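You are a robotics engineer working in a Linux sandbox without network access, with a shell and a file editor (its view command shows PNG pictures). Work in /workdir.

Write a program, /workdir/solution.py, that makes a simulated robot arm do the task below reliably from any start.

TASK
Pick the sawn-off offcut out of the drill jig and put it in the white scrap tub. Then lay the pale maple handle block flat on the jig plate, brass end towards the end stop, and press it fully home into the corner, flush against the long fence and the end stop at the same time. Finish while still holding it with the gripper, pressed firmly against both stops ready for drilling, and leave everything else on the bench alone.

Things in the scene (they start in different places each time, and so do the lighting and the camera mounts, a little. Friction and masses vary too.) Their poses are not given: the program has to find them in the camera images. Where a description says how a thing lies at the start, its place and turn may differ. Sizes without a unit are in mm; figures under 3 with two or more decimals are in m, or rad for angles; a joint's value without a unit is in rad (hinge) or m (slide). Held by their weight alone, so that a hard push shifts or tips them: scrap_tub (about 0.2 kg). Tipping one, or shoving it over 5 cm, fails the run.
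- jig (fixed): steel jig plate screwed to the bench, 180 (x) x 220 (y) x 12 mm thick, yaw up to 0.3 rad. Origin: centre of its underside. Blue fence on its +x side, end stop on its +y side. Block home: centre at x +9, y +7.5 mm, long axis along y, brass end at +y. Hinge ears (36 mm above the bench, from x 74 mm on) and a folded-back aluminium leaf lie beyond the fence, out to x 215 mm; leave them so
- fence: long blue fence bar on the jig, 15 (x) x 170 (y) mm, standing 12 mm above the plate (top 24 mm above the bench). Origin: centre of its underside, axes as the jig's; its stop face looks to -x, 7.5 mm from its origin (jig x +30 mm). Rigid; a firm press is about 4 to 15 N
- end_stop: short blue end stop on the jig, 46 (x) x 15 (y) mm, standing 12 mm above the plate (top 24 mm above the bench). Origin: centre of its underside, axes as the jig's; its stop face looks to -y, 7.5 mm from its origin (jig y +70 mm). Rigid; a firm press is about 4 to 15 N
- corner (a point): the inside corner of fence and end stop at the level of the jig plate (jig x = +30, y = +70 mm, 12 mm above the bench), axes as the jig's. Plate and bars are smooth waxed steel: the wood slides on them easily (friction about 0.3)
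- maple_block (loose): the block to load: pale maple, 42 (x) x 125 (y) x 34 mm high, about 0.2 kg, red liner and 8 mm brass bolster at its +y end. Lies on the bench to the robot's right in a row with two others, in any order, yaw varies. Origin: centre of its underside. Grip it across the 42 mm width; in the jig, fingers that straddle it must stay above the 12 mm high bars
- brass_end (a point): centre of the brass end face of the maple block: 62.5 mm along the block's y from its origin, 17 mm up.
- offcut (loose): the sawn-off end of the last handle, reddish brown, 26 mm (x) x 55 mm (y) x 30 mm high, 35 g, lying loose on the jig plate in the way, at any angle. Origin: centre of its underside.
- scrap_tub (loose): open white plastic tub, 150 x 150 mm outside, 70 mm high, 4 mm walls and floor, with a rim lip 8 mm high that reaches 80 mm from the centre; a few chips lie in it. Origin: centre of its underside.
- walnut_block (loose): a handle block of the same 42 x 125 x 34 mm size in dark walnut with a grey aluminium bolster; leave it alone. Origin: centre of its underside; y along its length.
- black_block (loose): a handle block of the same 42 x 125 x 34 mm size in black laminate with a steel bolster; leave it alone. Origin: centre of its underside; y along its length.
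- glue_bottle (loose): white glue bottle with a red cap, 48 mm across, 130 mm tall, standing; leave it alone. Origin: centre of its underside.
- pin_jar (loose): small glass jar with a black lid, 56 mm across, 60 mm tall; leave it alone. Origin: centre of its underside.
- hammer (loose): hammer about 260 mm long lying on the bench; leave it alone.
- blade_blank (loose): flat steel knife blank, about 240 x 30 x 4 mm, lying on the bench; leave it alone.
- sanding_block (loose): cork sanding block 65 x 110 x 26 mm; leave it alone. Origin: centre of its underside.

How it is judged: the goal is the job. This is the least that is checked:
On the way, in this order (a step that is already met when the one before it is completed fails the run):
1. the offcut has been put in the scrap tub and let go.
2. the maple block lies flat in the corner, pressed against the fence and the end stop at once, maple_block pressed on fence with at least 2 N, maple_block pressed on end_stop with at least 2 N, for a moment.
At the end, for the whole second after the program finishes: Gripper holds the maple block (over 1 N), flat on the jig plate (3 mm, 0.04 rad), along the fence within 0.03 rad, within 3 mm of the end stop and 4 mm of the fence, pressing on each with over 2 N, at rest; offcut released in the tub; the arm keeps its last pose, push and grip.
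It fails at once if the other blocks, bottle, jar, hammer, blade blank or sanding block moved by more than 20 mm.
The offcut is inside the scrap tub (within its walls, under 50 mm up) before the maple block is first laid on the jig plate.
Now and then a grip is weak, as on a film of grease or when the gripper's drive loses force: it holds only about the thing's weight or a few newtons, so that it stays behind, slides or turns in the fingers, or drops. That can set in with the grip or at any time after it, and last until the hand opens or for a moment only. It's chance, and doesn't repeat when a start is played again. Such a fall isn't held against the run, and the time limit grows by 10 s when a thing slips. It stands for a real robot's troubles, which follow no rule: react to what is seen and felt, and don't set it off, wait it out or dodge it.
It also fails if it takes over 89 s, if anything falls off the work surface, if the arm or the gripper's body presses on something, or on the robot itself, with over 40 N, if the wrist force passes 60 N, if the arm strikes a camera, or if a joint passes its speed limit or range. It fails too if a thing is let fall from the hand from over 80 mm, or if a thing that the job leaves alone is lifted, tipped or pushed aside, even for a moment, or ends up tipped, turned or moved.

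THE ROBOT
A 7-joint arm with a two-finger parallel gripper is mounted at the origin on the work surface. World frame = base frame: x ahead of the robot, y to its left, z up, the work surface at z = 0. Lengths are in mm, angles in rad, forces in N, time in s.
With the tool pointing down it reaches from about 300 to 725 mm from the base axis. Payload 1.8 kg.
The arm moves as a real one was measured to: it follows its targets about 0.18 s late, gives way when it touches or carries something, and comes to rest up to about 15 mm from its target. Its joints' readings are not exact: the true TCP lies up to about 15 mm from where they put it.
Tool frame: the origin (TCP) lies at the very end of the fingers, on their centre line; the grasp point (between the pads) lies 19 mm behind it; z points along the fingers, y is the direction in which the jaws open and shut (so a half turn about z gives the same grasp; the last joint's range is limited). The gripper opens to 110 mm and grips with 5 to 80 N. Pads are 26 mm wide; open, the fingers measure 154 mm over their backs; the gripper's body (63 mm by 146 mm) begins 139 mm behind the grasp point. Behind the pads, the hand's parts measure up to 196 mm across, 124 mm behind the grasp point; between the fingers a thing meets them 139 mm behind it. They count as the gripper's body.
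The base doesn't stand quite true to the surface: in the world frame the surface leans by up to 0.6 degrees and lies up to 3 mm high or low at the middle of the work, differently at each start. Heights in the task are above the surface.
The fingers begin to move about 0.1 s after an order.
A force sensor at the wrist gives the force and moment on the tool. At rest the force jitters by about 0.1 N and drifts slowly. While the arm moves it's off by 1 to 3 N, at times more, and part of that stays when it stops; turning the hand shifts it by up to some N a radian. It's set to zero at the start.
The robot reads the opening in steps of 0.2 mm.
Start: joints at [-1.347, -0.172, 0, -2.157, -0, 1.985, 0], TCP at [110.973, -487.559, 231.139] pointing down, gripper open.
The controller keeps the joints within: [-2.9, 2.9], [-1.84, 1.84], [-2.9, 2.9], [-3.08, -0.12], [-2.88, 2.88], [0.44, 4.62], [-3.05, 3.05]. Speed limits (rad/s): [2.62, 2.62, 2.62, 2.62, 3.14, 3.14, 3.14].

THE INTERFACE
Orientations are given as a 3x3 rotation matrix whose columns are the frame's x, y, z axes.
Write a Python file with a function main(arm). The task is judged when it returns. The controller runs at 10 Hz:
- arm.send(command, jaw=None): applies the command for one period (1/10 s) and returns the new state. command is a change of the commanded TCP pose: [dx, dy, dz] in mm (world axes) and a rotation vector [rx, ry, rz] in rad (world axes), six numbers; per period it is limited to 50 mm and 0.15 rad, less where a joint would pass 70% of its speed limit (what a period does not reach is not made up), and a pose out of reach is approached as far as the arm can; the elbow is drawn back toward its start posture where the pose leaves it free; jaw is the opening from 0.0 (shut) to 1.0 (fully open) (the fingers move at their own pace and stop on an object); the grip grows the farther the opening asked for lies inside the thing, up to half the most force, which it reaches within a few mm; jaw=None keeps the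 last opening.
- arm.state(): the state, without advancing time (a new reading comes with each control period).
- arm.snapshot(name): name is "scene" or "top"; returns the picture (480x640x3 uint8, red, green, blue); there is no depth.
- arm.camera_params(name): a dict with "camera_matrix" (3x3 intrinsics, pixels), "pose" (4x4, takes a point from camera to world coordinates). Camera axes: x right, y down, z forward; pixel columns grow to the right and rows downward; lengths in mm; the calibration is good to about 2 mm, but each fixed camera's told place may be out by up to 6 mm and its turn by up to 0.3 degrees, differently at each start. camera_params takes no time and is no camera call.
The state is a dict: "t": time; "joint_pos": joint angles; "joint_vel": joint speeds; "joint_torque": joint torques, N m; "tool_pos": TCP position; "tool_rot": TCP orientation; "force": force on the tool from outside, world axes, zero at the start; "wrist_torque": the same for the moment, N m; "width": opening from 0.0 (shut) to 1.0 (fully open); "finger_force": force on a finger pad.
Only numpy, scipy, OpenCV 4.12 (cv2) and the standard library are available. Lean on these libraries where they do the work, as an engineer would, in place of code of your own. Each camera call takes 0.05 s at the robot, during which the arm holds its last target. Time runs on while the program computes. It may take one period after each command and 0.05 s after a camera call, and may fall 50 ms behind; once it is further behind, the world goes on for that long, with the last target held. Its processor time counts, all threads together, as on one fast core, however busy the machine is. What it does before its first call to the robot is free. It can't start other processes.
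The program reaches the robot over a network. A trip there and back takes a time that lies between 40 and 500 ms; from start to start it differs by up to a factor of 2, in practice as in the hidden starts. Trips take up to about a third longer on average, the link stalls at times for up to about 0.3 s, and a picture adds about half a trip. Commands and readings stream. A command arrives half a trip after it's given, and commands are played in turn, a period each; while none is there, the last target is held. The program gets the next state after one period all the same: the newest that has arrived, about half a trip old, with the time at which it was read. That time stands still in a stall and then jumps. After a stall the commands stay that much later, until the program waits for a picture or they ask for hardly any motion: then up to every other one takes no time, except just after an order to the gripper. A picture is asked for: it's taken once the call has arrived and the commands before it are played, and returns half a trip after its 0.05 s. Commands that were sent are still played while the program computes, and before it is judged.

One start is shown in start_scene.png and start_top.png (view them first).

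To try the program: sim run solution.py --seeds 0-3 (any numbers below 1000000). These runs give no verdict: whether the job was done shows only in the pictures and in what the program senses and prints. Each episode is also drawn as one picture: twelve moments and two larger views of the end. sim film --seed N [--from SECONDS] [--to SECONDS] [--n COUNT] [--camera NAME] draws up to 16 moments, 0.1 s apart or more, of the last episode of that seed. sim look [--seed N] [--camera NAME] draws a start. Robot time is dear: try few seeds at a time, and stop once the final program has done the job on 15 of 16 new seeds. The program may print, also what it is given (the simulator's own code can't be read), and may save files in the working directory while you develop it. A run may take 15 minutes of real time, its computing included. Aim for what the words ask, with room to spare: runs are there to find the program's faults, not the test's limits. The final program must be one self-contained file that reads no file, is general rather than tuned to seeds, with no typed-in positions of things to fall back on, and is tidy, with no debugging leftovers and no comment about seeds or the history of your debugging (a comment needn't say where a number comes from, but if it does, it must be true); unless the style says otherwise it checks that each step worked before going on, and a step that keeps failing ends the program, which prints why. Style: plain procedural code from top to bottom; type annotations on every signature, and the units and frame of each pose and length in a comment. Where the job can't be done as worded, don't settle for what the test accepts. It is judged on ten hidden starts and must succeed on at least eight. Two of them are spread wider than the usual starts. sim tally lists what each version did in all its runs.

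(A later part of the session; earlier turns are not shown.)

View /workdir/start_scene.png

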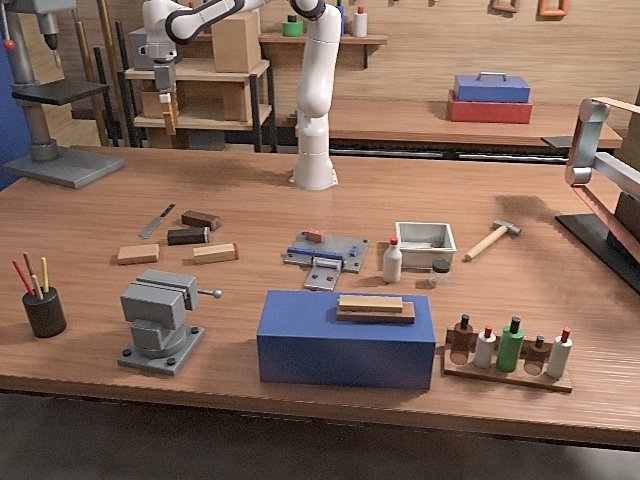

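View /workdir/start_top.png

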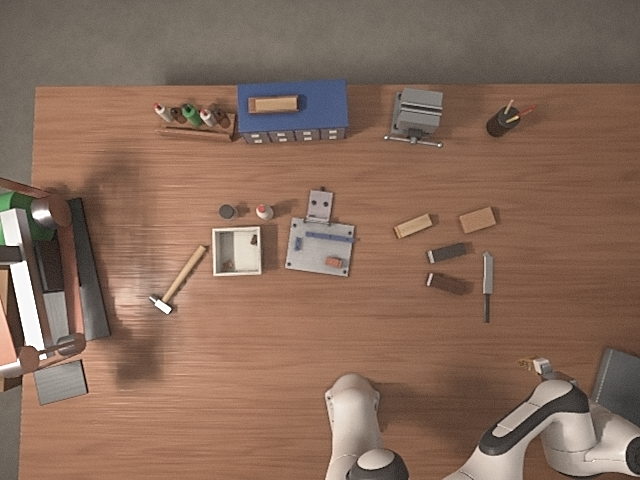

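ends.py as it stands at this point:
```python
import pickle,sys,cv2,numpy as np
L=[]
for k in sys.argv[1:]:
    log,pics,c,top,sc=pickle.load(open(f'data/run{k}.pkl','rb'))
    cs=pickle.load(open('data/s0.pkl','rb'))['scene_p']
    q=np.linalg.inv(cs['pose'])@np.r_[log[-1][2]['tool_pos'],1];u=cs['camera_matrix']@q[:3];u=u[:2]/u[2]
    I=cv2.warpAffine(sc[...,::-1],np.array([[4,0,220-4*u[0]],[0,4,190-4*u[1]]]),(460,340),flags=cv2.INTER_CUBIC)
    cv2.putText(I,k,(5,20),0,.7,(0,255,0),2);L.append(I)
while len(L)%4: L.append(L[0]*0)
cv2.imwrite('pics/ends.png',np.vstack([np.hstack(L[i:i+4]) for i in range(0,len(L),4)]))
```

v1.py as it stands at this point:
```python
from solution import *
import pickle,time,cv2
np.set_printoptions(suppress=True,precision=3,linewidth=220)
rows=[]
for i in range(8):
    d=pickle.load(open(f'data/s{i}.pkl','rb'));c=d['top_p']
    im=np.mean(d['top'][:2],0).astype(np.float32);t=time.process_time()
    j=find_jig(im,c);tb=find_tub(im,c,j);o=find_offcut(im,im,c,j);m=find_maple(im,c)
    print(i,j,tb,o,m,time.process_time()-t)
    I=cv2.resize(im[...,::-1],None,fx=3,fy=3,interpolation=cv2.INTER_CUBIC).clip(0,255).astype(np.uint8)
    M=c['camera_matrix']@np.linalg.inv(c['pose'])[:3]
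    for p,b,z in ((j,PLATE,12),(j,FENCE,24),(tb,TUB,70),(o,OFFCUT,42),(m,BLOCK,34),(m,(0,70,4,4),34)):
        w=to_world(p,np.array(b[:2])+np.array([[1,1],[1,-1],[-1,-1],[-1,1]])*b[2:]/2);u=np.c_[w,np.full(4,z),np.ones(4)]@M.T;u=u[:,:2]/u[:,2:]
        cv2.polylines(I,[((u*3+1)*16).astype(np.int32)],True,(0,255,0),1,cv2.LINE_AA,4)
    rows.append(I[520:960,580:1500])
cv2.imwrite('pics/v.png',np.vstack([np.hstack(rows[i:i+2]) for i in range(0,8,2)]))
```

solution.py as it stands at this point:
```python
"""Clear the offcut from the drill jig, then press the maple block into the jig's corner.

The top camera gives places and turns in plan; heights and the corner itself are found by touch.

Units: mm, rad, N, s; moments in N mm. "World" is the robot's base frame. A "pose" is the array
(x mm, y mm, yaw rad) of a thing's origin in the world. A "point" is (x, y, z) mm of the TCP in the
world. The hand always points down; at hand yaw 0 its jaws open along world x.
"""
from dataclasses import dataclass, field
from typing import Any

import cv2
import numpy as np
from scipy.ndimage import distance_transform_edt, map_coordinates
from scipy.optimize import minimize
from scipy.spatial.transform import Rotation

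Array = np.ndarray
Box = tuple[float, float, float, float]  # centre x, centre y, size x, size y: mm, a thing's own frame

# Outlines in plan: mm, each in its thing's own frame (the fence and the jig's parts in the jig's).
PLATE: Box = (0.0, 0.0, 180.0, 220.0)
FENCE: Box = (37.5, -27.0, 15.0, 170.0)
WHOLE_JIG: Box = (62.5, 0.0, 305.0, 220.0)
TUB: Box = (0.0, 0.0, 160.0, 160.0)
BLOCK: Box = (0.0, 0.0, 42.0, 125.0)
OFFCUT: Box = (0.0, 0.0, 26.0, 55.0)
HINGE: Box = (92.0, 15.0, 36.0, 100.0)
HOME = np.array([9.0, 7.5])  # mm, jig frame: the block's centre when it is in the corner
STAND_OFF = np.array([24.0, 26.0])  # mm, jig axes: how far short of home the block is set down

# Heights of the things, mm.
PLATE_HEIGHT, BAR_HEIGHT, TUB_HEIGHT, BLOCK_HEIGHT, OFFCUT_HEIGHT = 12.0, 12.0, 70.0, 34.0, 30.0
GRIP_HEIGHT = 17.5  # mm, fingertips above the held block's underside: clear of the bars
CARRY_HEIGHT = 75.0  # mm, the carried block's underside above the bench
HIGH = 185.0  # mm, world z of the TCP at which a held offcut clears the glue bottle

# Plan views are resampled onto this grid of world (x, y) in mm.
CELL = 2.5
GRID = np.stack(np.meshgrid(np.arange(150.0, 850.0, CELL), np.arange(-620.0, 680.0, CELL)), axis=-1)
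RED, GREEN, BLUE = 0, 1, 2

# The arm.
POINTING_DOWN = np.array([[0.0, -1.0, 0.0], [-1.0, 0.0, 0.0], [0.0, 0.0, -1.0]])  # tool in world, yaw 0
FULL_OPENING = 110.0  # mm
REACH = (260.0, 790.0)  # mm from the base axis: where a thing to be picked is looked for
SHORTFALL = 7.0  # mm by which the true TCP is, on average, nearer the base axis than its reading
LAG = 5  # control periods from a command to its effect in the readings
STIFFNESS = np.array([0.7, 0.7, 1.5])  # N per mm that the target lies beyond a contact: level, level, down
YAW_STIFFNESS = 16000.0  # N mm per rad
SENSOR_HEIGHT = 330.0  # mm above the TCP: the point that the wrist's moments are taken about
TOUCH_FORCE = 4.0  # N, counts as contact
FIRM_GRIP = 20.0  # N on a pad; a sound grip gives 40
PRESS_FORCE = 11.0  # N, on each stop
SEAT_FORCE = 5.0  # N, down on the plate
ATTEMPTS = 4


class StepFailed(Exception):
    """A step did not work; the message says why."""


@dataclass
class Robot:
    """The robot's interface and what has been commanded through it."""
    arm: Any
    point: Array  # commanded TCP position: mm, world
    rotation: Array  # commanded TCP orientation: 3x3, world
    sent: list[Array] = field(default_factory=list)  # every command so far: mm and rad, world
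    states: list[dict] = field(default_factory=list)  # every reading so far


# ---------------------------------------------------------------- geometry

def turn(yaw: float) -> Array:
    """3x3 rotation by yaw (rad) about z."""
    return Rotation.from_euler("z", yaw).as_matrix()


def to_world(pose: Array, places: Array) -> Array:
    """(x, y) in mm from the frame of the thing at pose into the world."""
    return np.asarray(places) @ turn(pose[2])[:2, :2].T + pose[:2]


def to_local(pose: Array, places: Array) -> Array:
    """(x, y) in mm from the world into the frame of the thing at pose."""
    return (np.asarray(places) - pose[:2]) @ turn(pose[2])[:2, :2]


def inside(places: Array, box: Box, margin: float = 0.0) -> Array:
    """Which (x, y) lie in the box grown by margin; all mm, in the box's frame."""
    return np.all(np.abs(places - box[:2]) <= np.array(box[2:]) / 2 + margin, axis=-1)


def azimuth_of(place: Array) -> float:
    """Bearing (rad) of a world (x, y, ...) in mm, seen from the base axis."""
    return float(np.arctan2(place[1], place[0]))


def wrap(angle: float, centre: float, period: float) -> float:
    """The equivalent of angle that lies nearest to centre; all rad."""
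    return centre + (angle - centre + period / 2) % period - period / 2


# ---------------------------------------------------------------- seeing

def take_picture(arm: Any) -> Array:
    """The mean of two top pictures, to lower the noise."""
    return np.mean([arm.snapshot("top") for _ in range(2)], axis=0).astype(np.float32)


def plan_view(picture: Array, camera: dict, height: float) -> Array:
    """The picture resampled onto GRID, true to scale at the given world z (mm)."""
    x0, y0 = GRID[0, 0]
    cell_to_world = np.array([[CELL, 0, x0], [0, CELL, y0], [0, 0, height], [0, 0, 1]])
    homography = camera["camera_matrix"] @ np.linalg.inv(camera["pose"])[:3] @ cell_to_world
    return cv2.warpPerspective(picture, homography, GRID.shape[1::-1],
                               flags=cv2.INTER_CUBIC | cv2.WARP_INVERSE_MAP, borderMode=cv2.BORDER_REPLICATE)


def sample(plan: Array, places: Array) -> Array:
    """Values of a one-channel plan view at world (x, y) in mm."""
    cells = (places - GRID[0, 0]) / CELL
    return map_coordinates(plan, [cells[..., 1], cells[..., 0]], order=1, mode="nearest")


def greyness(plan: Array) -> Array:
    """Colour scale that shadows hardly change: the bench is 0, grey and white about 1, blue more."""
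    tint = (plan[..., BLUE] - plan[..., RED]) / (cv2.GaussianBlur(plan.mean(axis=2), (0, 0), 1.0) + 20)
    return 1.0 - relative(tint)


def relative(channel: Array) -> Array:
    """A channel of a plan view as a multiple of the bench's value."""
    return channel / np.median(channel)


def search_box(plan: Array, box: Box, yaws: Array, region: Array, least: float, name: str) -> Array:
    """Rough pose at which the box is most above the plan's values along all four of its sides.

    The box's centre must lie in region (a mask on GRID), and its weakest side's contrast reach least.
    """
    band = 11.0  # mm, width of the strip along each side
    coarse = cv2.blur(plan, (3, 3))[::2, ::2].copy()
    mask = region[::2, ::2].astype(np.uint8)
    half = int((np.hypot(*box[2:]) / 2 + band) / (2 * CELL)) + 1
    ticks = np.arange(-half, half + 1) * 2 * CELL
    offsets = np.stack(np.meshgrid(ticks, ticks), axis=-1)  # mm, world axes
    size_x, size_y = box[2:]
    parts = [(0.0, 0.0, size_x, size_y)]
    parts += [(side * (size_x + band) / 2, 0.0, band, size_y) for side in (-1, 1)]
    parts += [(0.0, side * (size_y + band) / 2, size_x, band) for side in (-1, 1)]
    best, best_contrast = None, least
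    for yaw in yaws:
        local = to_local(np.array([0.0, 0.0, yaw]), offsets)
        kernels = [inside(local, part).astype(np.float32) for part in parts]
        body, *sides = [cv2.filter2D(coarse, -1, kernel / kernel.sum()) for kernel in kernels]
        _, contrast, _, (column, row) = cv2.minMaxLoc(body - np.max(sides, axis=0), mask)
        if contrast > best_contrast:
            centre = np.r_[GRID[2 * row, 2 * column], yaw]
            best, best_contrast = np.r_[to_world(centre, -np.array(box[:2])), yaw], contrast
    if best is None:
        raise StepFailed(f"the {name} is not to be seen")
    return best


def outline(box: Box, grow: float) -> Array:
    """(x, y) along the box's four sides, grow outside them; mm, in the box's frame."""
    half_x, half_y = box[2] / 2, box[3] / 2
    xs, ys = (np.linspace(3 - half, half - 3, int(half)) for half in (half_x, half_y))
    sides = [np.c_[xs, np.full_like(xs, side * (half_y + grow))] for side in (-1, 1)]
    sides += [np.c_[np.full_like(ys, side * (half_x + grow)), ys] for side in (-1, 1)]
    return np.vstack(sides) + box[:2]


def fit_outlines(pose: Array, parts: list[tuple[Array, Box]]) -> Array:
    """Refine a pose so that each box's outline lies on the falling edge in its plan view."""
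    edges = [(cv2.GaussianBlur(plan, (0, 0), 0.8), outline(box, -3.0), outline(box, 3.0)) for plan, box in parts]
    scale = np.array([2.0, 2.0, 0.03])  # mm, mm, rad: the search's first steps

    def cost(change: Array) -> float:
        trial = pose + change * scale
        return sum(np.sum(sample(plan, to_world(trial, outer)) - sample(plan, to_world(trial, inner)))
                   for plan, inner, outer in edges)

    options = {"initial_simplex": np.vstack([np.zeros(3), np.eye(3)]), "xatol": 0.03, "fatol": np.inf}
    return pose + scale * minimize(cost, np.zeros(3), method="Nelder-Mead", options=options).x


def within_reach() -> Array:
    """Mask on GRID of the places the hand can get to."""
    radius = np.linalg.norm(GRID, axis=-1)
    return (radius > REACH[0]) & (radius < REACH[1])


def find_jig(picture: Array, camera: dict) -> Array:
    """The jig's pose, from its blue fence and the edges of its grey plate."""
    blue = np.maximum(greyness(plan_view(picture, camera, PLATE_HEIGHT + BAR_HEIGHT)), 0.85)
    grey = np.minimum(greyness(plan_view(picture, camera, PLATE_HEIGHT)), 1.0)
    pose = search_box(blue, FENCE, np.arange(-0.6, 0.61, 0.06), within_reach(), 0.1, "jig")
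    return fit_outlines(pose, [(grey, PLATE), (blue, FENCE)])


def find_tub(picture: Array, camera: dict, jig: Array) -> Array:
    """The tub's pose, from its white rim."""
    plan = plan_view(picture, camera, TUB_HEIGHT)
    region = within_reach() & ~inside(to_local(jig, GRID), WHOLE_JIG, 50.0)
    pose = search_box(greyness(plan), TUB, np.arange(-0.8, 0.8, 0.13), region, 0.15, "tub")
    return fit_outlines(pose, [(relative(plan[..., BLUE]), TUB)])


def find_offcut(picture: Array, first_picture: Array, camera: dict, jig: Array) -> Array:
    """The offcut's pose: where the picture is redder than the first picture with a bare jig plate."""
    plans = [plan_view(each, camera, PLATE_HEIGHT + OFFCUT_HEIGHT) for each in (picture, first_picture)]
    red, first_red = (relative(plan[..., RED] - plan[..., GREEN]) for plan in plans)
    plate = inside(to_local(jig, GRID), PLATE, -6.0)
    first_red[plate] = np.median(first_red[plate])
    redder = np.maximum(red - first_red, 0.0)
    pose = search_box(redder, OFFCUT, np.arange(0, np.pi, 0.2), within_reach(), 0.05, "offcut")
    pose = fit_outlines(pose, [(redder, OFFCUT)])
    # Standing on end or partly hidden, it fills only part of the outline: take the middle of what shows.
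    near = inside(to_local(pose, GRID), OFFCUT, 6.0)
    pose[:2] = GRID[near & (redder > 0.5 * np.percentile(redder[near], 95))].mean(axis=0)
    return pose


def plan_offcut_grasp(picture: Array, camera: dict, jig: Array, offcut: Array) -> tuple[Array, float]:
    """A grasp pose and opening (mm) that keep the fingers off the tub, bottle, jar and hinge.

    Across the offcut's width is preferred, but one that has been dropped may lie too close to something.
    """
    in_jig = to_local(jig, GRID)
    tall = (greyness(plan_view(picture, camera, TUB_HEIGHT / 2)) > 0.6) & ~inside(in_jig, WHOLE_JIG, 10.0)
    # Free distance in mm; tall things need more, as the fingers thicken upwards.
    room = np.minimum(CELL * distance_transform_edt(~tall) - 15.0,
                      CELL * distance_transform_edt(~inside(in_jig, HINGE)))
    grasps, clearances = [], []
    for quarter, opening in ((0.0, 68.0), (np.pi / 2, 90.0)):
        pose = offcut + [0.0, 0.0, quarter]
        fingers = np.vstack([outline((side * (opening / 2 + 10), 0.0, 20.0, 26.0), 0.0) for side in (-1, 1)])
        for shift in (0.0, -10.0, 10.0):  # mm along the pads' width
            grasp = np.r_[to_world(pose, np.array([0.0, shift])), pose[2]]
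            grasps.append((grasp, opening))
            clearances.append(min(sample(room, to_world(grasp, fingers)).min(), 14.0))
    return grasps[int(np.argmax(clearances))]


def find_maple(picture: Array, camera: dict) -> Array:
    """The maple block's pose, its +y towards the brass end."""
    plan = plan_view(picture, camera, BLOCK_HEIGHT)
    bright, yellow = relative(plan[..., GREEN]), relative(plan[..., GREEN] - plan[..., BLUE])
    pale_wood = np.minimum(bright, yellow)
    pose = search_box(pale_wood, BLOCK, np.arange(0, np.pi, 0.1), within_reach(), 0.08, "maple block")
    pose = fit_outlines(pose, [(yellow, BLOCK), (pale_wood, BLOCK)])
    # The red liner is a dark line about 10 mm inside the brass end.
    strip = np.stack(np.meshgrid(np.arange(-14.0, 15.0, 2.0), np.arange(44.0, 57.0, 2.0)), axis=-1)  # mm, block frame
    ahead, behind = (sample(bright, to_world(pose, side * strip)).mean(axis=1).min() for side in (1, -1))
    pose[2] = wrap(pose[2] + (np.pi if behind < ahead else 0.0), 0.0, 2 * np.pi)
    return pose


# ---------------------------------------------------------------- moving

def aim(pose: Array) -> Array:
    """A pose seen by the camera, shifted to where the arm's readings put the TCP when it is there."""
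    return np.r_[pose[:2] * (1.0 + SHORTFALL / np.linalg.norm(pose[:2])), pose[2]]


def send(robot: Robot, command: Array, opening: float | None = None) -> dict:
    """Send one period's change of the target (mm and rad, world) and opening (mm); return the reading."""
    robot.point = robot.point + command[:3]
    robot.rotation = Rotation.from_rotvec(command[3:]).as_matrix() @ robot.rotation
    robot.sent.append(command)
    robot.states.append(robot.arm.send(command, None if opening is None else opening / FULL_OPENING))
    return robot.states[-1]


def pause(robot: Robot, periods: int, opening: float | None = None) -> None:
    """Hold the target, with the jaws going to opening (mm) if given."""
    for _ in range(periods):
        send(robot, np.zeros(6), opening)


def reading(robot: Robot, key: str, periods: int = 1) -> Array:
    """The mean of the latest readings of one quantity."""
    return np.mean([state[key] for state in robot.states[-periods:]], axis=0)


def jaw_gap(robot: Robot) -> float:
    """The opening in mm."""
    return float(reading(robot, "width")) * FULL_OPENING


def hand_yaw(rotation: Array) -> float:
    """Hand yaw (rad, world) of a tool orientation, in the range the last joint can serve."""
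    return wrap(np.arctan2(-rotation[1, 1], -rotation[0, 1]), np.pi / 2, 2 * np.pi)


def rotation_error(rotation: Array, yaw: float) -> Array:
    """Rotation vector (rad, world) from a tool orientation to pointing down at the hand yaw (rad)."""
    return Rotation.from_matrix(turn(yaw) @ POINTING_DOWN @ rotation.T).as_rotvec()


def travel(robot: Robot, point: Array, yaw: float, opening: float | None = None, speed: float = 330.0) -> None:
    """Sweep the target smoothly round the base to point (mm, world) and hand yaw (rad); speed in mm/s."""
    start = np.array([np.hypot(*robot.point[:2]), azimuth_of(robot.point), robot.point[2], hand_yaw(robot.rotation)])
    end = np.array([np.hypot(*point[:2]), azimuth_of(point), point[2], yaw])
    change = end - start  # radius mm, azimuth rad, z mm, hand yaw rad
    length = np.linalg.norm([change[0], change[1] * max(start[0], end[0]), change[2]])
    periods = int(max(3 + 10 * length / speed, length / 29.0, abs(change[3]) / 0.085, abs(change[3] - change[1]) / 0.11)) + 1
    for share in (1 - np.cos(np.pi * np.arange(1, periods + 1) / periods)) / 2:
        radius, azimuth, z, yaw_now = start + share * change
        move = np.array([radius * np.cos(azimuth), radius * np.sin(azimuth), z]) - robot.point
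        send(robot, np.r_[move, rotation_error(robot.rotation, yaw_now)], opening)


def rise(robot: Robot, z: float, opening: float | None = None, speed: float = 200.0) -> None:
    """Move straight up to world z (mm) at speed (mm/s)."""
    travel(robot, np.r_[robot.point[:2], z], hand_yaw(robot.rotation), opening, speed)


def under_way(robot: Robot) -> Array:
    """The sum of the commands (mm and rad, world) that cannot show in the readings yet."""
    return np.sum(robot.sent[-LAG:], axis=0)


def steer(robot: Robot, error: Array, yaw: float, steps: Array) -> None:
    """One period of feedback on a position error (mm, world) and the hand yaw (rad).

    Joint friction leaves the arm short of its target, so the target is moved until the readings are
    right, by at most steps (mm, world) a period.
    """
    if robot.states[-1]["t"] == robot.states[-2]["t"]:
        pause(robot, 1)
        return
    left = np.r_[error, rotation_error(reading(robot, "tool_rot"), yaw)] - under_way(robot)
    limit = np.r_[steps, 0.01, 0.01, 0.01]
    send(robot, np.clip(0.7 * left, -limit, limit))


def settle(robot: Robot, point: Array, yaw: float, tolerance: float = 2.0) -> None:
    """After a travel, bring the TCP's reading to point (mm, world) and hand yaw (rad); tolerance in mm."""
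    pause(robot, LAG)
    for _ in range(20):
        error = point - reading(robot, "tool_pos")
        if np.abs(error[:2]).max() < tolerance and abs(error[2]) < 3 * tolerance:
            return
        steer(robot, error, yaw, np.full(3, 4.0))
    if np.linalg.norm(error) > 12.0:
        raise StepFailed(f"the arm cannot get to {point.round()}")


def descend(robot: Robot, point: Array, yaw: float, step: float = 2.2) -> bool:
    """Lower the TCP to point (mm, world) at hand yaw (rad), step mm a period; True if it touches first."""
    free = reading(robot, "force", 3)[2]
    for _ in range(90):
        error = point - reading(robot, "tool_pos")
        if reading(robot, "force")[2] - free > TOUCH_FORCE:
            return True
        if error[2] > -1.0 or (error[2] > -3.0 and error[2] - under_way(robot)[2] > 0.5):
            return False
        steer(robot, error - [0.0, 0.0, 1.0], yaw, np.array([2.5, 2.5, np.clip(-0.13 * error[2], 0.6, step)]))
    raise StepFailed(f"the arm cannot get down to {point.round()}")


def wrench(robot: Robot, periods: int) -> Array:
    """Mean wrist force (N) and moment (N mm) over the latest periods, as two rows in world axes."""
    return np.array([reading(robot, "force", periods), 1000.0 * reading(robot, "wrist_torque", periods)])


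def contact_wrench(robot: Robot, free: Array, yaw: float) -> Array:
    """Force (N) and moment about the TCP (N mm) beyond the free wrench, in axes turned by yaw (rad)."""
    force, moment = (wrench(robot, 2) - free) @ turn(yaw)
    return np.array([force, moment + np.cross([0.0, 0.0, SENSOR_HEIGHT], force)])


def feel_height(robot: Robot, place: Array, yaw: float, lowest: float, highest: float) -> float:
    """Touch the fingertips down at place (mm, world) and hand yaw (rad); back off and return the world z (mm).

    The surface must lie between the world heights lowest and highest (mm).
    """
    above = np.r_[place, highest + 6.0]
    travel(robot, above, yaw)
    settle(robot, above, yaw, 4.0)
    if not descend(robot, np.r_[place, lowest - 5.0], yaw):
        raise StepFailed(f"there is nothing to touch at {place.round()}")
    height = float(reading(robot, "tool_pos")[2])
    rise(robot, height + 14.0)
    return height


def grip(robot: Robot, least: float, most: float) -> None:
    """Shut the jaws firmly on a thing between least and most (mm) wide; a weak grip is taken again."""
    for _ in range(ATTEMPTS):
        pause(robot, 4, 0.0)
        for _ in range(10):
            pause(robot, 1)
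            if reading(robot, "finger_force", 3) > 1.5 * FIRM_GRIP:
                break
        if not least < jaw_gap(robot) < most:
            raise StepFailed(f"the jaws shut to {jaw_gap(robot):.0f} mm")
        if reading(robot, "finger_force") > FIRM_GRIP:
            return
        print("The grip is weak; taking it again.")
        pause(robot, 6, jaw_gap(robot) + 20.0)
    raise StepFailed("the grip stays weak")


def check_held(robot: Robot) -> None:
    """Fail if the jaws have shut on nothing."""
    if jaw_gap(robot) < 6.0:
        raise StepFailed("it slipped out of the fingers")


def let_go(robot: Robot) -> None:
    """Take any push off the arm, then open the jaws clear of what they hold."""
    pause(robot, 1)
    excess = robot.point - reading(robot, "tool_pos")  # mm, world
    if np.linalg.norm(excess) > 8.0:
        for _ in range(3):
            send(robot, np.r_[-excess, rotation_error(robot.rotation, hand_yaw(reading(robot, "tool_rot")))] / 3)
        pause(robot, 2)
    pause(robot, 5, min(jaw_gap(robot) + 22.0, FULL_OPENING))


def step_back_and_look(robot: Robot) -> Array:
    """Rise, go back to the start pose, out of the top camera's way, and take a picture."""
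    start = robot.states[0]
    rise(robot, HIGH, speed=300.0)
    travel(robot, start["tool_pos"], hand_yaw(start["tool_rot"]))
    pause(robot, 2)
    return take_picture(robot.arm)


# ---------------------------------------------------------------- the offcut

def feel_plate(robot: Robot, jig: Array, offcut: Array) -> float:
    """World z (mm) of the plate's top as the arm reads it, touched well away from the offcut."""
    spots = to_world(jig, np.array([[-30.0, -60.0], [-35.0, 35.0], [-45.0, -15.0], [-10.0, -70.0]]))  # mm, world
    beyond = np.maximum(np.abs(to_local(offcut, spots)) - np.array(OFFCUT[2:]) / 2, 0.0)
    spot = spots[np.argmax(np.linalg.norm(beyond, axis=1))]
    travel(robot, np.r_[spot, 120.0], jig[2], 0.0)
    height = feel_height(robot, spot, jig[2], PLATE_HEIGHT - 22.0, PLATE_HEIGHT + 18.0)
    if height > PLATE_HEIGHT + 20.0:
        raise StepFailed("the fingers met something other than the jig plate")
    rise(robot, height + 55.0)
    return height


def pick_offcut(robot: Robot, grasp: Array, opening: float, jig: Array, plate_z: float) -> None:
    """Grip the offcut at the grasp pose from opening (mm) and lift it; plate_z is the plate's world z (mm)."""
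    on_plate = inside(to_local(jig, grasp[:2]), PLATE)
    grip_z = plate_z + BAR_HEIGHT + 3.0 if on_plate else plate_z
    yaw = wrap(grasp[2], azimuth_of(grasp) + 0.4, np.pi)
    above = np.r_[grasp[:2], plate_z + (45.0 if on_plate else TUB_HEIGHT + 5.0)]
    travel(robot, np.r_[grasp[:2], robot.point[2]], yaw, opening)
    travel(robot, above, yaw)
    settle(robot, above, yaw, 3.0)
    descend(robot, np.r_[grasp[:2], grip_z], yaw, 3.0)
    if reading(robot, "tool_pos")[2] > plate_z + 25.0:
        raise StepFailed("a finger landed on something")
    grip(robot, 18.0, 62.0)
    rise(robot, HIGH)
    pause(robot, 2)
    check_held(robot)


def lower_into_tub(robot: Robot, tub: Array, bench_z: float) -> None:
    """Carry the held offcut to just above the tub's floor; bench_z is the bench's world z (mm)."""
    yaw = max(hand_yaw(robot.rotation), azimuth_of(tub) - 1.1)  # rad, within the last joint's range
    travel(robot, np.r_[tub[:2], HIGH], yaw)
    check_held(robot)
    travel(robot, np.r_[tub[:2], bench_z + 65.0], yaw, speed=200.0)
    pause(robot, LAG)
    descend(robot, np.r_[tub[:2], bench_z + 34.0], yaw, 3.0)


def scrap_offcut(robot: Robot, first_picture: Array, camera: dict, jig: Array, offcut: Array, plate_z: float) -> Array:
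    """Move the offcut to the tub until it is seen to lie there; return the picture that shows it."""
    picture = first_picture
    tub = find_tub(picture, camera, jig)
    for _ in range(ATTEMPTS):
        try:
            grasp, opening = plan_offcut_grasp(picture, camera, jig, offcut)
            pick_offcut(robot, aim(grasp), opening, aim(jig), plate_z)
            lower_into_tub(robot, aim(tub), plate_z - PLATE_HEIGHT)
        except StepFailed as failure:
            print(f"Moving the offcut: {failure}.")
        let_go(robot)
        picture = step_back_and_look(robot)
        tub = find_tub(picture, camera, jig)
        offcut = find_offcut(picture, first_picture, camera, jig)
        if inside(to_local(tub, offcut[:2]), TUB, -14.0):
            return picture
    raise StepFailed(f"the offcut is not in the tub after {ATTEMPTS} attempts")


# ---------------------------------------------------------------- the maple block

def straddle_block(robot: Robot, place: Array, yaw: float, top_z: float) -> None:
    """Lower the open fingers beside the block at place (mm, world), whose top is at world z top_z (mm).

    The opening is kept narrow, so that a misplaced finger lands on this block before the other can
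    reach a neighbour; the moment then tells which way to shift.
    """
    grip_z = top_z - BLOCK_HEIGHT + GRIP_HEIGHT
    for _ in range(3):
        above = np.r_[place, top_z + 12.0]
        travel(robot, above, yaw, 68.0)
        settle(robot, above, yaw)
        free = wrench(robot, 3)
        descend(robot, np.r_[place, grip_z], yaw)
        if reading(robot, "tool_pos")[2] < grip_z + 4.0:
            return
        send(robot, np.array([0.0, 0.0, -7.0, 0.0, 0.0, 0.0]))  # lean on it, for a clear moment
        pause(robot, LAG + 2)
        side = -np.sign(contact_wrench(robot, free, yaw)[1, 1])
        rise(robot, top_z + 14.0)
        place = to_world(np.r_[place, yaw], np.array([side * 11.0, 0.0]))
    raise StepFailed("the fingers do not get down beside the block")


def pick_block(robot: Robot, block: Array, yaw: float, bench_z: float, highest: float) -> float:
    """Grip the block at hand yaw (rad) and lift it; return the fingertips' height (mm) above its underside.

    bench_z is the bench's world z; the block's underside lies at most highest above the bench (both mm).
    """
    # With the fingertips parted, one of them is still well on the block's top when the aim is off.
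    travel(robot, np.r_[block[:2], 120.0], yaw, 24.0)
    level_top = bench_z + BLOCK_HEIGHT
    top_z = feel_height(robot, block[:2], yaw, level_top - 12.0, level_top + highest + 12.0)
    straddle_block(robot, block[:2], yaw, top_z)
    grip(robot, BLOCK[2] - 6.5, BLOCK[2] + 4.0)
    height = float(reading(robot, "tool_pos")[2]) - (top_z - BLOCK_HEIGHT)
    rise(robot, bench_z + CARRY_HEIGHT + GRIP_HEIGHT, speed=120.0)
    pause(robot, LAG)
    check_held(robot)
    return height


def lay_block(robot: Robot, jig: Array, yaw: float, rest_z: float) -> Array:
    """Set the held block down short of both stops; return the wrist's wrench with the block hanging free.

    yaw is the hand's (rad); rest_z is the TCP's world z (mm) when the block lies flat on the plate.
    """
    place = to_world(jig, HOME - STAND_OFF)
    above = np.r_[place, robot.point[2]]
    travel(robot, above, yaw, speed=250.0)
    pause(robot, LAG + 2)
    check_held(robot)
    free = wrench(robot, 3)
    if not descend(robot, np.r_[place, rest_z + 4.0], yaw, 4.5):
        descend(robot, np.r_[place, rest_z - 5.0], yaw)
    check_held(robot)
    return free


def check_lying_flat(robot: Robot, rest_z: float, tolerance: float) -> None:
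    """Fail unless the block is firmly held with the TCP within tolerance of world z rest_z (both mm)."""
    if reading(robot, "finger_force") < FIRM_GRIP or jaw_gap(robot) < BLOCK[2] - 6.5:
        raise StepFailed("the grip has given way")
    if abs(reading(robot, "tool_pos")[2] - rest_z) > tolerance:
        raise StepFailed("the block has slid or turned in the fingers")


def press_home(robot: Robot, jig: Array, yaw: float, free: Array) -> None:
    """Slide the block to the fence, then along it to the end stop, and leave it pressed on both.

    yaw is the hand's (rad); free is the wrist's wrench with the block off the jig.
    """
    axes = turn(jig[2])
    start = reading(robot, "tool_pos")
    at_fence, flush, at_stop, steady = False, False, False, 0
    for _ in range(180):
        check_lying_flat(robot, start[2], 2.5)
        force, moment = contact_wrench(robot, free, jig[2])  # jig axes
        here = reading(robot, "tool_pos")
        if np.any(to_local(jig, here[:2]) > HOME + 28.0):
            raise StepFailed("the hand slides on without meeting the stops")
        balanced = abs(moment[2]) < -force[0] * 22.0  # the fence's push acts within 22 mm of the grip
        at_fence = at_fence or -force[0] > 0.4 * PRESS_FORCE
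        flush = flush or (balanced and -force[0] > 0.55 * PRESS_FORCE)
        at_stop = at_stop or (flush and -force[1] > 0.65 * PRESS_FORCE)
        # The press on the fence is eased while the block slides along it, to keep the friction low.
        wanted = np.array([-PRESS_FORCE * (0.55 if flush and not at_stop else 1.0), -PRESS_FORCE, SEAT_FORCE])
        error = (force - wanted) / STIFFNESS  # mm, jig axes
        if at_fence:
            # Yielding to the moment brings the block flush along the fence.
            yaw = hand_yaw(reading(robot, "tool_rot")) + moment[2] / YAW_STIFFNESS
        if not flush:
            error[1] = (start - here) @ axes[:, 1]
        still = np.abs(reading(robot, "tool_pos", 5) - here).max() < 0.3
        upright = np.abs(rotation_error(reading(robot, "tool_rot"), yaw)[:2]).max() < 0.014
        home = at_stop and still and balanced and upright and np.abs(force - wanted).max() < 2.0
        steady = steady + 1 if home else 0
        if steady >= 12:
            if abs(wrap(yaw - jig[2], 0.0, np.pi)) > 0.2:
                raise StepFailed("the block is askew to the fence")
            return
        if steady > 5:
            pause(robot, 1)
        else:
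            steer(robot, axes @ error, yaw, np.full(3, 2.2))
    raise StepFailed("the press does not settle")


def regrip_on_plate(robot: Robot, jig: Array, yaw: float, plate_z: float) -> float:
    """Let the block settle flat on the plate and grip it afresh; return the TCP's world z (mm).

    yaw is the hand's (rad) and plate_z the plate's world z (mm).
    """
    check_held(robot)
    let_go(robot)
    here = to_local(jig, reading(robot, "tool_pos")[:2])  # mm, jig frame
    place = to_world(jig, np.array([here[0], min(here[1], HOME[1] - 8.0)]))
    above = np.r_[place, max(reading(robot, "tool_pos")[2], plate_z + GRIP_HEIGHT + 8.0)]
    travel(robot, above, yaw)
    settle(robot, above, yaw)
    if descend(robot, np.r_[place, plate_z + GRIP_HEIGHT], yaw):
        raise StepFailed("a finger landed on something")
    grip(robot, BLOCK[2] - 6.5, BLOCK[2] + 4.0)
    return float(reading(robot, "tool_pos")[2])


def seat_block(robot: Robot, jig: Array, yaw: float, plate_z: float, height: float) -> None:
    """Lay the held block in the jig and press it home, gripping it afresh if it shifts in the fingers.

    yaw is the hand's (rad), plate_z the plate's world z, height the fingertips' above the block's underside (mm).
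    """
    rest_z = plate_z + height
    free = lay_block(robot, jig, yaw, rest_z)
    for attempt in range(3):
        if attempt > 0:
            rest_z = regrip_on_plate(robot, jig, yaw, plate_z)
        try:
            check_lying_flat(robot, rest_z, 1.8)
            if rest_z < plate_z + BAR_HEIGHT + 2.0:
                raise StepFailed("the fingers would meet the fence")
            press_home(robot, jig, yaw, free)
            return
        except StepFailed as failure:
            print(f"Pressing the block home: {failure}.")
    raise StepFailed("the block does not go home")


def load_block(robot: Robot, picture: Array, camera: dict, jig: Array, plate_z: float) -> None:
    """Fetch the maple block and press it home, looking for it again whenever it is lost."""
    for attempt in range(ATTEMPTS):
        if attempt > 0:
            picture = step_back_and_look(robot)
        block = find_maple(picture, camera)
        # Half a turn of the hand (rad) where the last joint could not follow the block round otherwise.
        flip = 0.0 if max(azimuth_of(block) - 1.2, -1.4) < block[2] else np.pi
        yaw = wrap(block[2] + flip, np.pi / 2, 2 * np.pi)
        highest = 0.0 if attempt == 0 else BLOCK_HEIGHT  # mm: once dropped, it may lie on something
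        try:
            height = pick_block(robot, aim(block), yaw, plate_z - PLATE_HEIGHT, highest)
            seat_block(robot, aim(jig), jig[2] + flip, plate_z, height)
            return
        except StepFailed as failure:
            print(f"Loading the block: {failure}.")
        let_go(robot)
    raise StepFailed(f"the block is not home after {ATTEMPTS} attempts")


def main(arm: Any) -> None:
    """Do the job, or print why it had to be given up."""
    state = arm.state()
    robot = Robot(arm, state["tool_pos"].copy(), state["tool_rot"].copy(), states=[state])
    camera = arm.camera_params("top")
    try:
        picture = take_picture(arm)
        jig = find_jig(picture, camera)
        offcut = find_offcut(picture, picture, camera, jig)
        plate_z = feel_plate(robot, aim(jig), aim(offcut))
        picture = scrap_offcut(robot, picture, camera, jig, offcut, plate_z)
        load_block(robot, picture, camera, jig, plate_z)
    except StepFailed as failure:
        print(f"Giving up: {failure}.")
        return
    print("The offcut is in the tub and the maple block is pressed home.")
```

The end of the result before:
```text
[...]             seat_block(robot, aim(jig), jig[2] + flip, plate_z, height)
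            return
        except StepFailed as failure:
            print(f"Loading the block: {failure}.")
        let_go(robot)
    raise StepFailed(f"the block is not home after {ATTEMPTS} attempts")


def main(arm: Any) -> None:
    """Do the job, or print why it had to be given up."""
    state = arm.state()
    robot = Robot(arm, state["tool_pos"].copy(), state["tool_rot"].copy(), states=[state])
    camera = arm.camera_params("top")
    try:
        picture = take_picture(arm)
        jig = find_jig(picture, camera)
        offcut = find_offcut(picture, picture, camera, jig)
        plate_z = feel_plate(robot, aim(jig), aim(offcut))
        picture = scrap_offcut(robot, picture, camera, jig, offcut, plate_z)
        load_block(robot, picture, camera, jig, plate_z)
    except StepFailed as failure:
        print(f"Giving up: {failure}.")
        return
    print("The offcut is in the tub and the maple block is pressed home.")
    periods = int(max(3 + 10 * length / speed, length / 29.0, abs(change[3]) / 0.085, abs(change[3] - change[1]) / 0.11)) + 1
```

```bash
cd /workdir; python3 - <<'E'
s=open('dbg.py').read()
def rep(a,b):
    global s
    assert a in s,a
    s=s.replace(a,b)
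rep("""        if reading(robot, "force")[2] - free > TOUCH_FORCE:
            return True
""","""        if reading(robot, "force")[2] - free > TOUCH_FORCE:
            pause(robot, 2)  # a contact lasts; a jolt of the sensor does not
            if reading(robot, "force")[2] - free > 0.75 * TOUCH_FORCE:
                return True
            continue
""")
rep("""    periods = int(max(3 + 10 * length / speed, length / 29.0, abs(change[3]) / 0.085, abs(change[3] - change[1]) / 0.11)) + 1
""","""    # The last three terms keep the fastest period within the controller's limits for TCP and last joint.
    periods = 1 + int(max(3 + 10 * length / speed, length / 29.0,
                          abs(change[3]) / 0.085, abs(change[3] - change[1]) / 0.11))
""")
rep("Rough pose at which the box is most above the plan's values along all four of its sides.","Rough pose at which the plan's values inside the box stand out most from all four of its sides.")
rep('within_reach(), 0.1, "jig"','within_reach(), 0.05, "jig"')
rep('''-> dict:
    """Send one period's change of the target (mm and rad, world) and opening (mm); return the reading."""''','''-> None:
    """Send one period's change of the target (mm and rad, world) and opening (mm); keep the reading."""''')
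rep("    return robot.states[-1]\n","")
rep("""    spots = to_world(jig, np.array([[-30.0, -60.0], [-35.0, 35.0], [-45.0, -15.0], [-10.0, -70.0]]))  # mm, world
""","""    spots = to_world(jig, BARE_SPOTS)  # mm, world
""")
rep("\n# Heights of","BARE_SPOTS = np.array([[-30.0, -60.0], [-35.0, 35.0], [-45.0, -15.0], [-10.0, -70.0]])  # mm, jig frame: no bar or screw\n\n# Heights of")
rep('''def relative(channel: Array) -> Array:
    """A channel of a plan view as a multiple of the bench's value."""
    return channel / np.median(channel)


''','')
rep("def greyness(",'''def relative(channel: Array) -> Array:
    """A channel of a plan view as a multiple of the bench's value."""
    return channel / np.median(channel)


def greyness(''')
rep("else plate_z\n","else plate_z  # mm, world\n")
rep("TUB_HEIGHT + 5.0)]\n","TUB_HEIGHT + 5.0)]  # mm, world\n")
rep("highest + 6.0]\n","highest + 6.0]  # mm, world\n")
rep("BLOCK_HEIGHT + GRIP_HEIGHT\n","BLOCK_HEIGHT + GRIP_HEIGHT  # mm, world\n")
rep("top_z + 12.0]\n","top_z + 12.0]  # mm, world\n")
rep("bench_z + BLOCK_HEIGHT\n","bench_z + BLOCK_HEIGHT  # mm, world\n")
rep("HOME - STAND_OFF)\n    above = np.r_[place, robot.point[2]]\n    travel(robot, above, yaw,","HOME - STAND_OFF)  # mm, world\n    travel(robot, np.r_[place, robot.point[2]], yaw,")
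rep('start = reading(robot, "tool_pos")\n','start = reading(robot, "tool_pos")  # mm, world\n')
rep('here = reading(robot, "tool_pos")\n','here = reading(robot, "tool_pos")  # mm, world\n')
rep("HOME[1] - 8.0)]))\n","HOME[1] - 8.0)]))  # mm, world\n")
rep("GRIP_HEIGHT + 8.0)]\n","GRIP_HEIGHT + 8.0)]  # mm, world\n")
rep("plate_z + height\n","plate_z + height  # mm, world\n")
rep("        if steady > 5:\n","        if steady > 5:  # the press must hold up with the target left alone\n")
rep("np.pi)\n    above = np.r_[grasp","np.pi)  # rad, within the last joint's range\n    above = np.r_[grasp")
open('dbg.py','w').write(s)
open('solution.py','w').write(''.join(l for l in s.splitlines(True) if '"DBG' not in l))
E
awk 'length>120' solution.py; sed -n 305,378p solution.py
mkdir -p looks; for i in $(seq 200 247); do f=$(sim look --seed $i --camera top | sed 's/picture: //'); mv $f looks/$i.png; done
cat > v2.py <<'E'
import dbg as S,cv2,numpy as np,pickle,io,contextlib,re
c=pickle.load(open('data/s0.pkl','rb'))['top_p'];L=[]
orig=S.search_box;rec={}
def sb(plan,box,yaws,region,least,name):
    o=io.StringIO()
    with contextlib.redirect_stdout(o):
        p=orig(plan,box,yaws,region,least,name); orig(plan,box,yaws,region&~S.inside(S.to_local(p,S.GRID),box,25),-9,name)
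    rec.setdefault(name,[]).append([float(x.split()[-1]) for x in o.getvalue().strip().split('\n')]);return p
S.search_box=sb;ends=[]
for i in range(200,248):
    im=cv2.imread(f'looks/{i}.png')[...,::-1].astype(np.float32)
    o_=io.StringIO()
    with contextlib.redirect_stdout(o_):
        j=S.find_jig(im,c);tb=S.find_tub(im,c,j);o=S.find_offcut(im,im,c,j);m=S.find_maple(im,c);g,op=S.plan_offcut_grasp(im,c,j,o)
    e=[float(x) for x in o_.getvalue().split()[-2:]];ends.append((round(abs(e[0]-e[1]),2),round(m[2],2)))
    if op!=68 or np.abs(g-o).max()>1: print(i,'alt grasp',S.to_local(j,o[:2]),op)
    I=im[...,::-1].astype(np.uint8).copy();M=c['camera_matrix']@np.linalg.inv(c['pose'])[:3]
    for p,b,z in ((j,S.PLATE,12),(tb,S.TUB,70),(o,S.OFFCUT,42),(m,S.BLOCK,34),(m,(0,74,6,6),34)):
        w=S.to_world(p,np.array(b[:2])+np.array([[1,1],[1,-1],[-1,-1],[-1,1]])*b[2:]/2);u=np.c_[w,np.full(4,z),np.ones(4)]@M.T;u=u[:,:2]/u[:,2:]
        cv2.polylines(I,[(u*16).astype(np.int32)],True,(0,255,0),1,cv2.LINE_AA,4)
    L.append(I[150:350,190:510])
cv2.imwrite('pics/v.png',np.vstack([np.hstack(L[i:i+6]) for i in range(0,48,6)]))
for k,v in rec.items(): v=np.array(v);print(k,'min true',v[:,0].min(),'max rival',v[:,1].max(),'min ratio',(v[:,0]/v[:,1].clip(1e-3)).min())
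print(sorted(ends)[:5],min(e[1] for e in ends),max(e[1] for e in ends))
E
python3 v2.py
```

View /workdir/pics/v.png

```text
    """Sweep the target smoothly round the base to point (mm, world) and hand yaw (rad); speed in mm/s."""
    start = np.array([np.hypot(*robot.point[:2]), azimuth_of(robot.point), robot.point[2], hand_yaw(robot.rotation)])
    end = np.array([np.hypot(*point[:2]), azimuth_of(point), point[2], yaw])
    change = end - start  # radius mm, azimuth rad, z mm, hand yaw rad
    length = np.linalg.norm([change[0], change[1] * max(start[0], end[0]), change[2]])
    # The last three terms keep the fastest period within the controller's limits for TCP and last joint.
    periods = 1 + int(max(3 + 10 * length / speed, length / 29.0,
                          abs(change[3]) / 0.085, abs(change[3] - change[1]) / 0.11))
    for share in (1 - np.cos(np.pi * np.arange(1, periods + 1) / periods)) / 2:
        radius, azimuth, z, yaw_now = start + share * change
        move = np.array([radius * np.cos(azimuth), radius * np.sin(azimuth), z]) - robot.point
        send(robot, np.r_[move, rotation_error(robot.rotation, yaw_now)], opening)


def rise(robot: Robot, z: float, opening: float | None = None, speed: float = 200.0) -> None:
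    """Move straight up to world z (mm) at speed (mm/s)."""
    travel(robot, np.r_[robot.point[:2], z], hand_yaw(robot.rotation), opening, speed)


def under_way(robot: Robot) -> Array:
    """The sum of the commands (mm and rad, world) that cannot show in the readings yet."""
    return np.sum(robot.sent[-LAG:], axis=0)


def steer(robot: Robot, error: Array, yaw: float, steps: Array) -> None:
    """One period of feedback on a position error (mm, world) and the hand yaw (rad).

    Joint friction leaves the arm short of its target, so the target is moved until the readings are
    right, by at most steps (mm, world) a period.
    """
    if robot.states[-1]["t"] == robot.states[-2]["t"]:
        pause(robot, 1)
        return
    left = np.r_[error, rotation_error(reading(robot, "tool_rot"), yaw)] - under_way(robot)
    limit = np.r_[steps, 0.01, 0.01, 0.01]
    send(robot, np.clip(0.7 * left, -limit, limit))


def settle(robot: Robot, point: Array, yaw: float, tolerance: float = 2.0) -> None:
    """After a travel, bring the TCP's reading to point (mm, world) and hand yaw (rad); tolerance in mm."""
    pause(robot, LAG)
    for _ in range(20):
        error = point - reading(robot, "tool_pos")
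        if np.abs(error[:2]).max() < tolerance and abs(error[2]) < 3 * tolerance:
            return
        steer(robot, error, yaw, np.full(3, 4.0))
    if np.linalg.norm(error) > 12.0:
        raise StepFailed(f"the arm cannot get to {point.round()}")


def descend(robot: Robot, point: Array, yaw: float, step: float = 2.2) -> bool:
    """Lower the TCP to point (mm, world) at hand yaw (rad), step mm a period; True if it touches first."""
    free = reading(robot, "force", 3)[2]
    for _ in range(90):
        error = point - reading(robot, "tool_pos")
        if reading(robot, "force")[2] - free > TOUCH_FORCE:
            pause(robot, 2)  # a contact lasts; a jolt of the sensor does not
            if reading(robot, "force")[2] - free > 0.75 * TOUCH_FORCE:
                return True
            continue
        if error[2] > -1.0 or (error[2] > -3.0 and error[2] - under_way(robot)[2] > 0.5):
            return False
        steer(robot, error - [0.0, 0.0, 1.0], yaw, np.array([2.5, 2.5, np.clip(-0.13 * error[2], 0.6, step)]))
    raise StepFailed(f"the arm cannot get down to {point.round()}")


def wrench(robot: Robot, periods: int) -> Array:
    """Mean wrist force (N) and moment (N mm) over the latest periods, as two rows in world axes."""
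    return np.array([reading(robot, "force", periods), 1000.0 * reading(robot, "wrist_torque", periods)])


def contact_wrench(robot: Robot, free: Array, yaw: float) -> Array:
    """Force (N) and moment about the TCP (N mm) beyond the free wrench, in axes turned by yaw (rad)."""
    force, moment = (wrench(robot, 2) - free) @ turn(yaw)
206 alt grasp [  8.6991562  -18.01754844] 90.0
jig min true 0.221 max rival 0.059 min ratio 5.245283018867926
tub min true 0.245 max rival 0.218 min ratio 1.5491329479768787
offcut min true 0.467 max rival 0.067 min ratio 7.2835820895522385
maple block min true 0.209 max rival 0.24 min ratio 1.1095238095238096
[(0.14, np.float64(0.1)), (0.16, np.float64(-0.0)), (0.16, np.float64(0.02)), (0.16, np.float64(0.04)), (0.17, np.float64(-0.22))] -0.52 0.69
```

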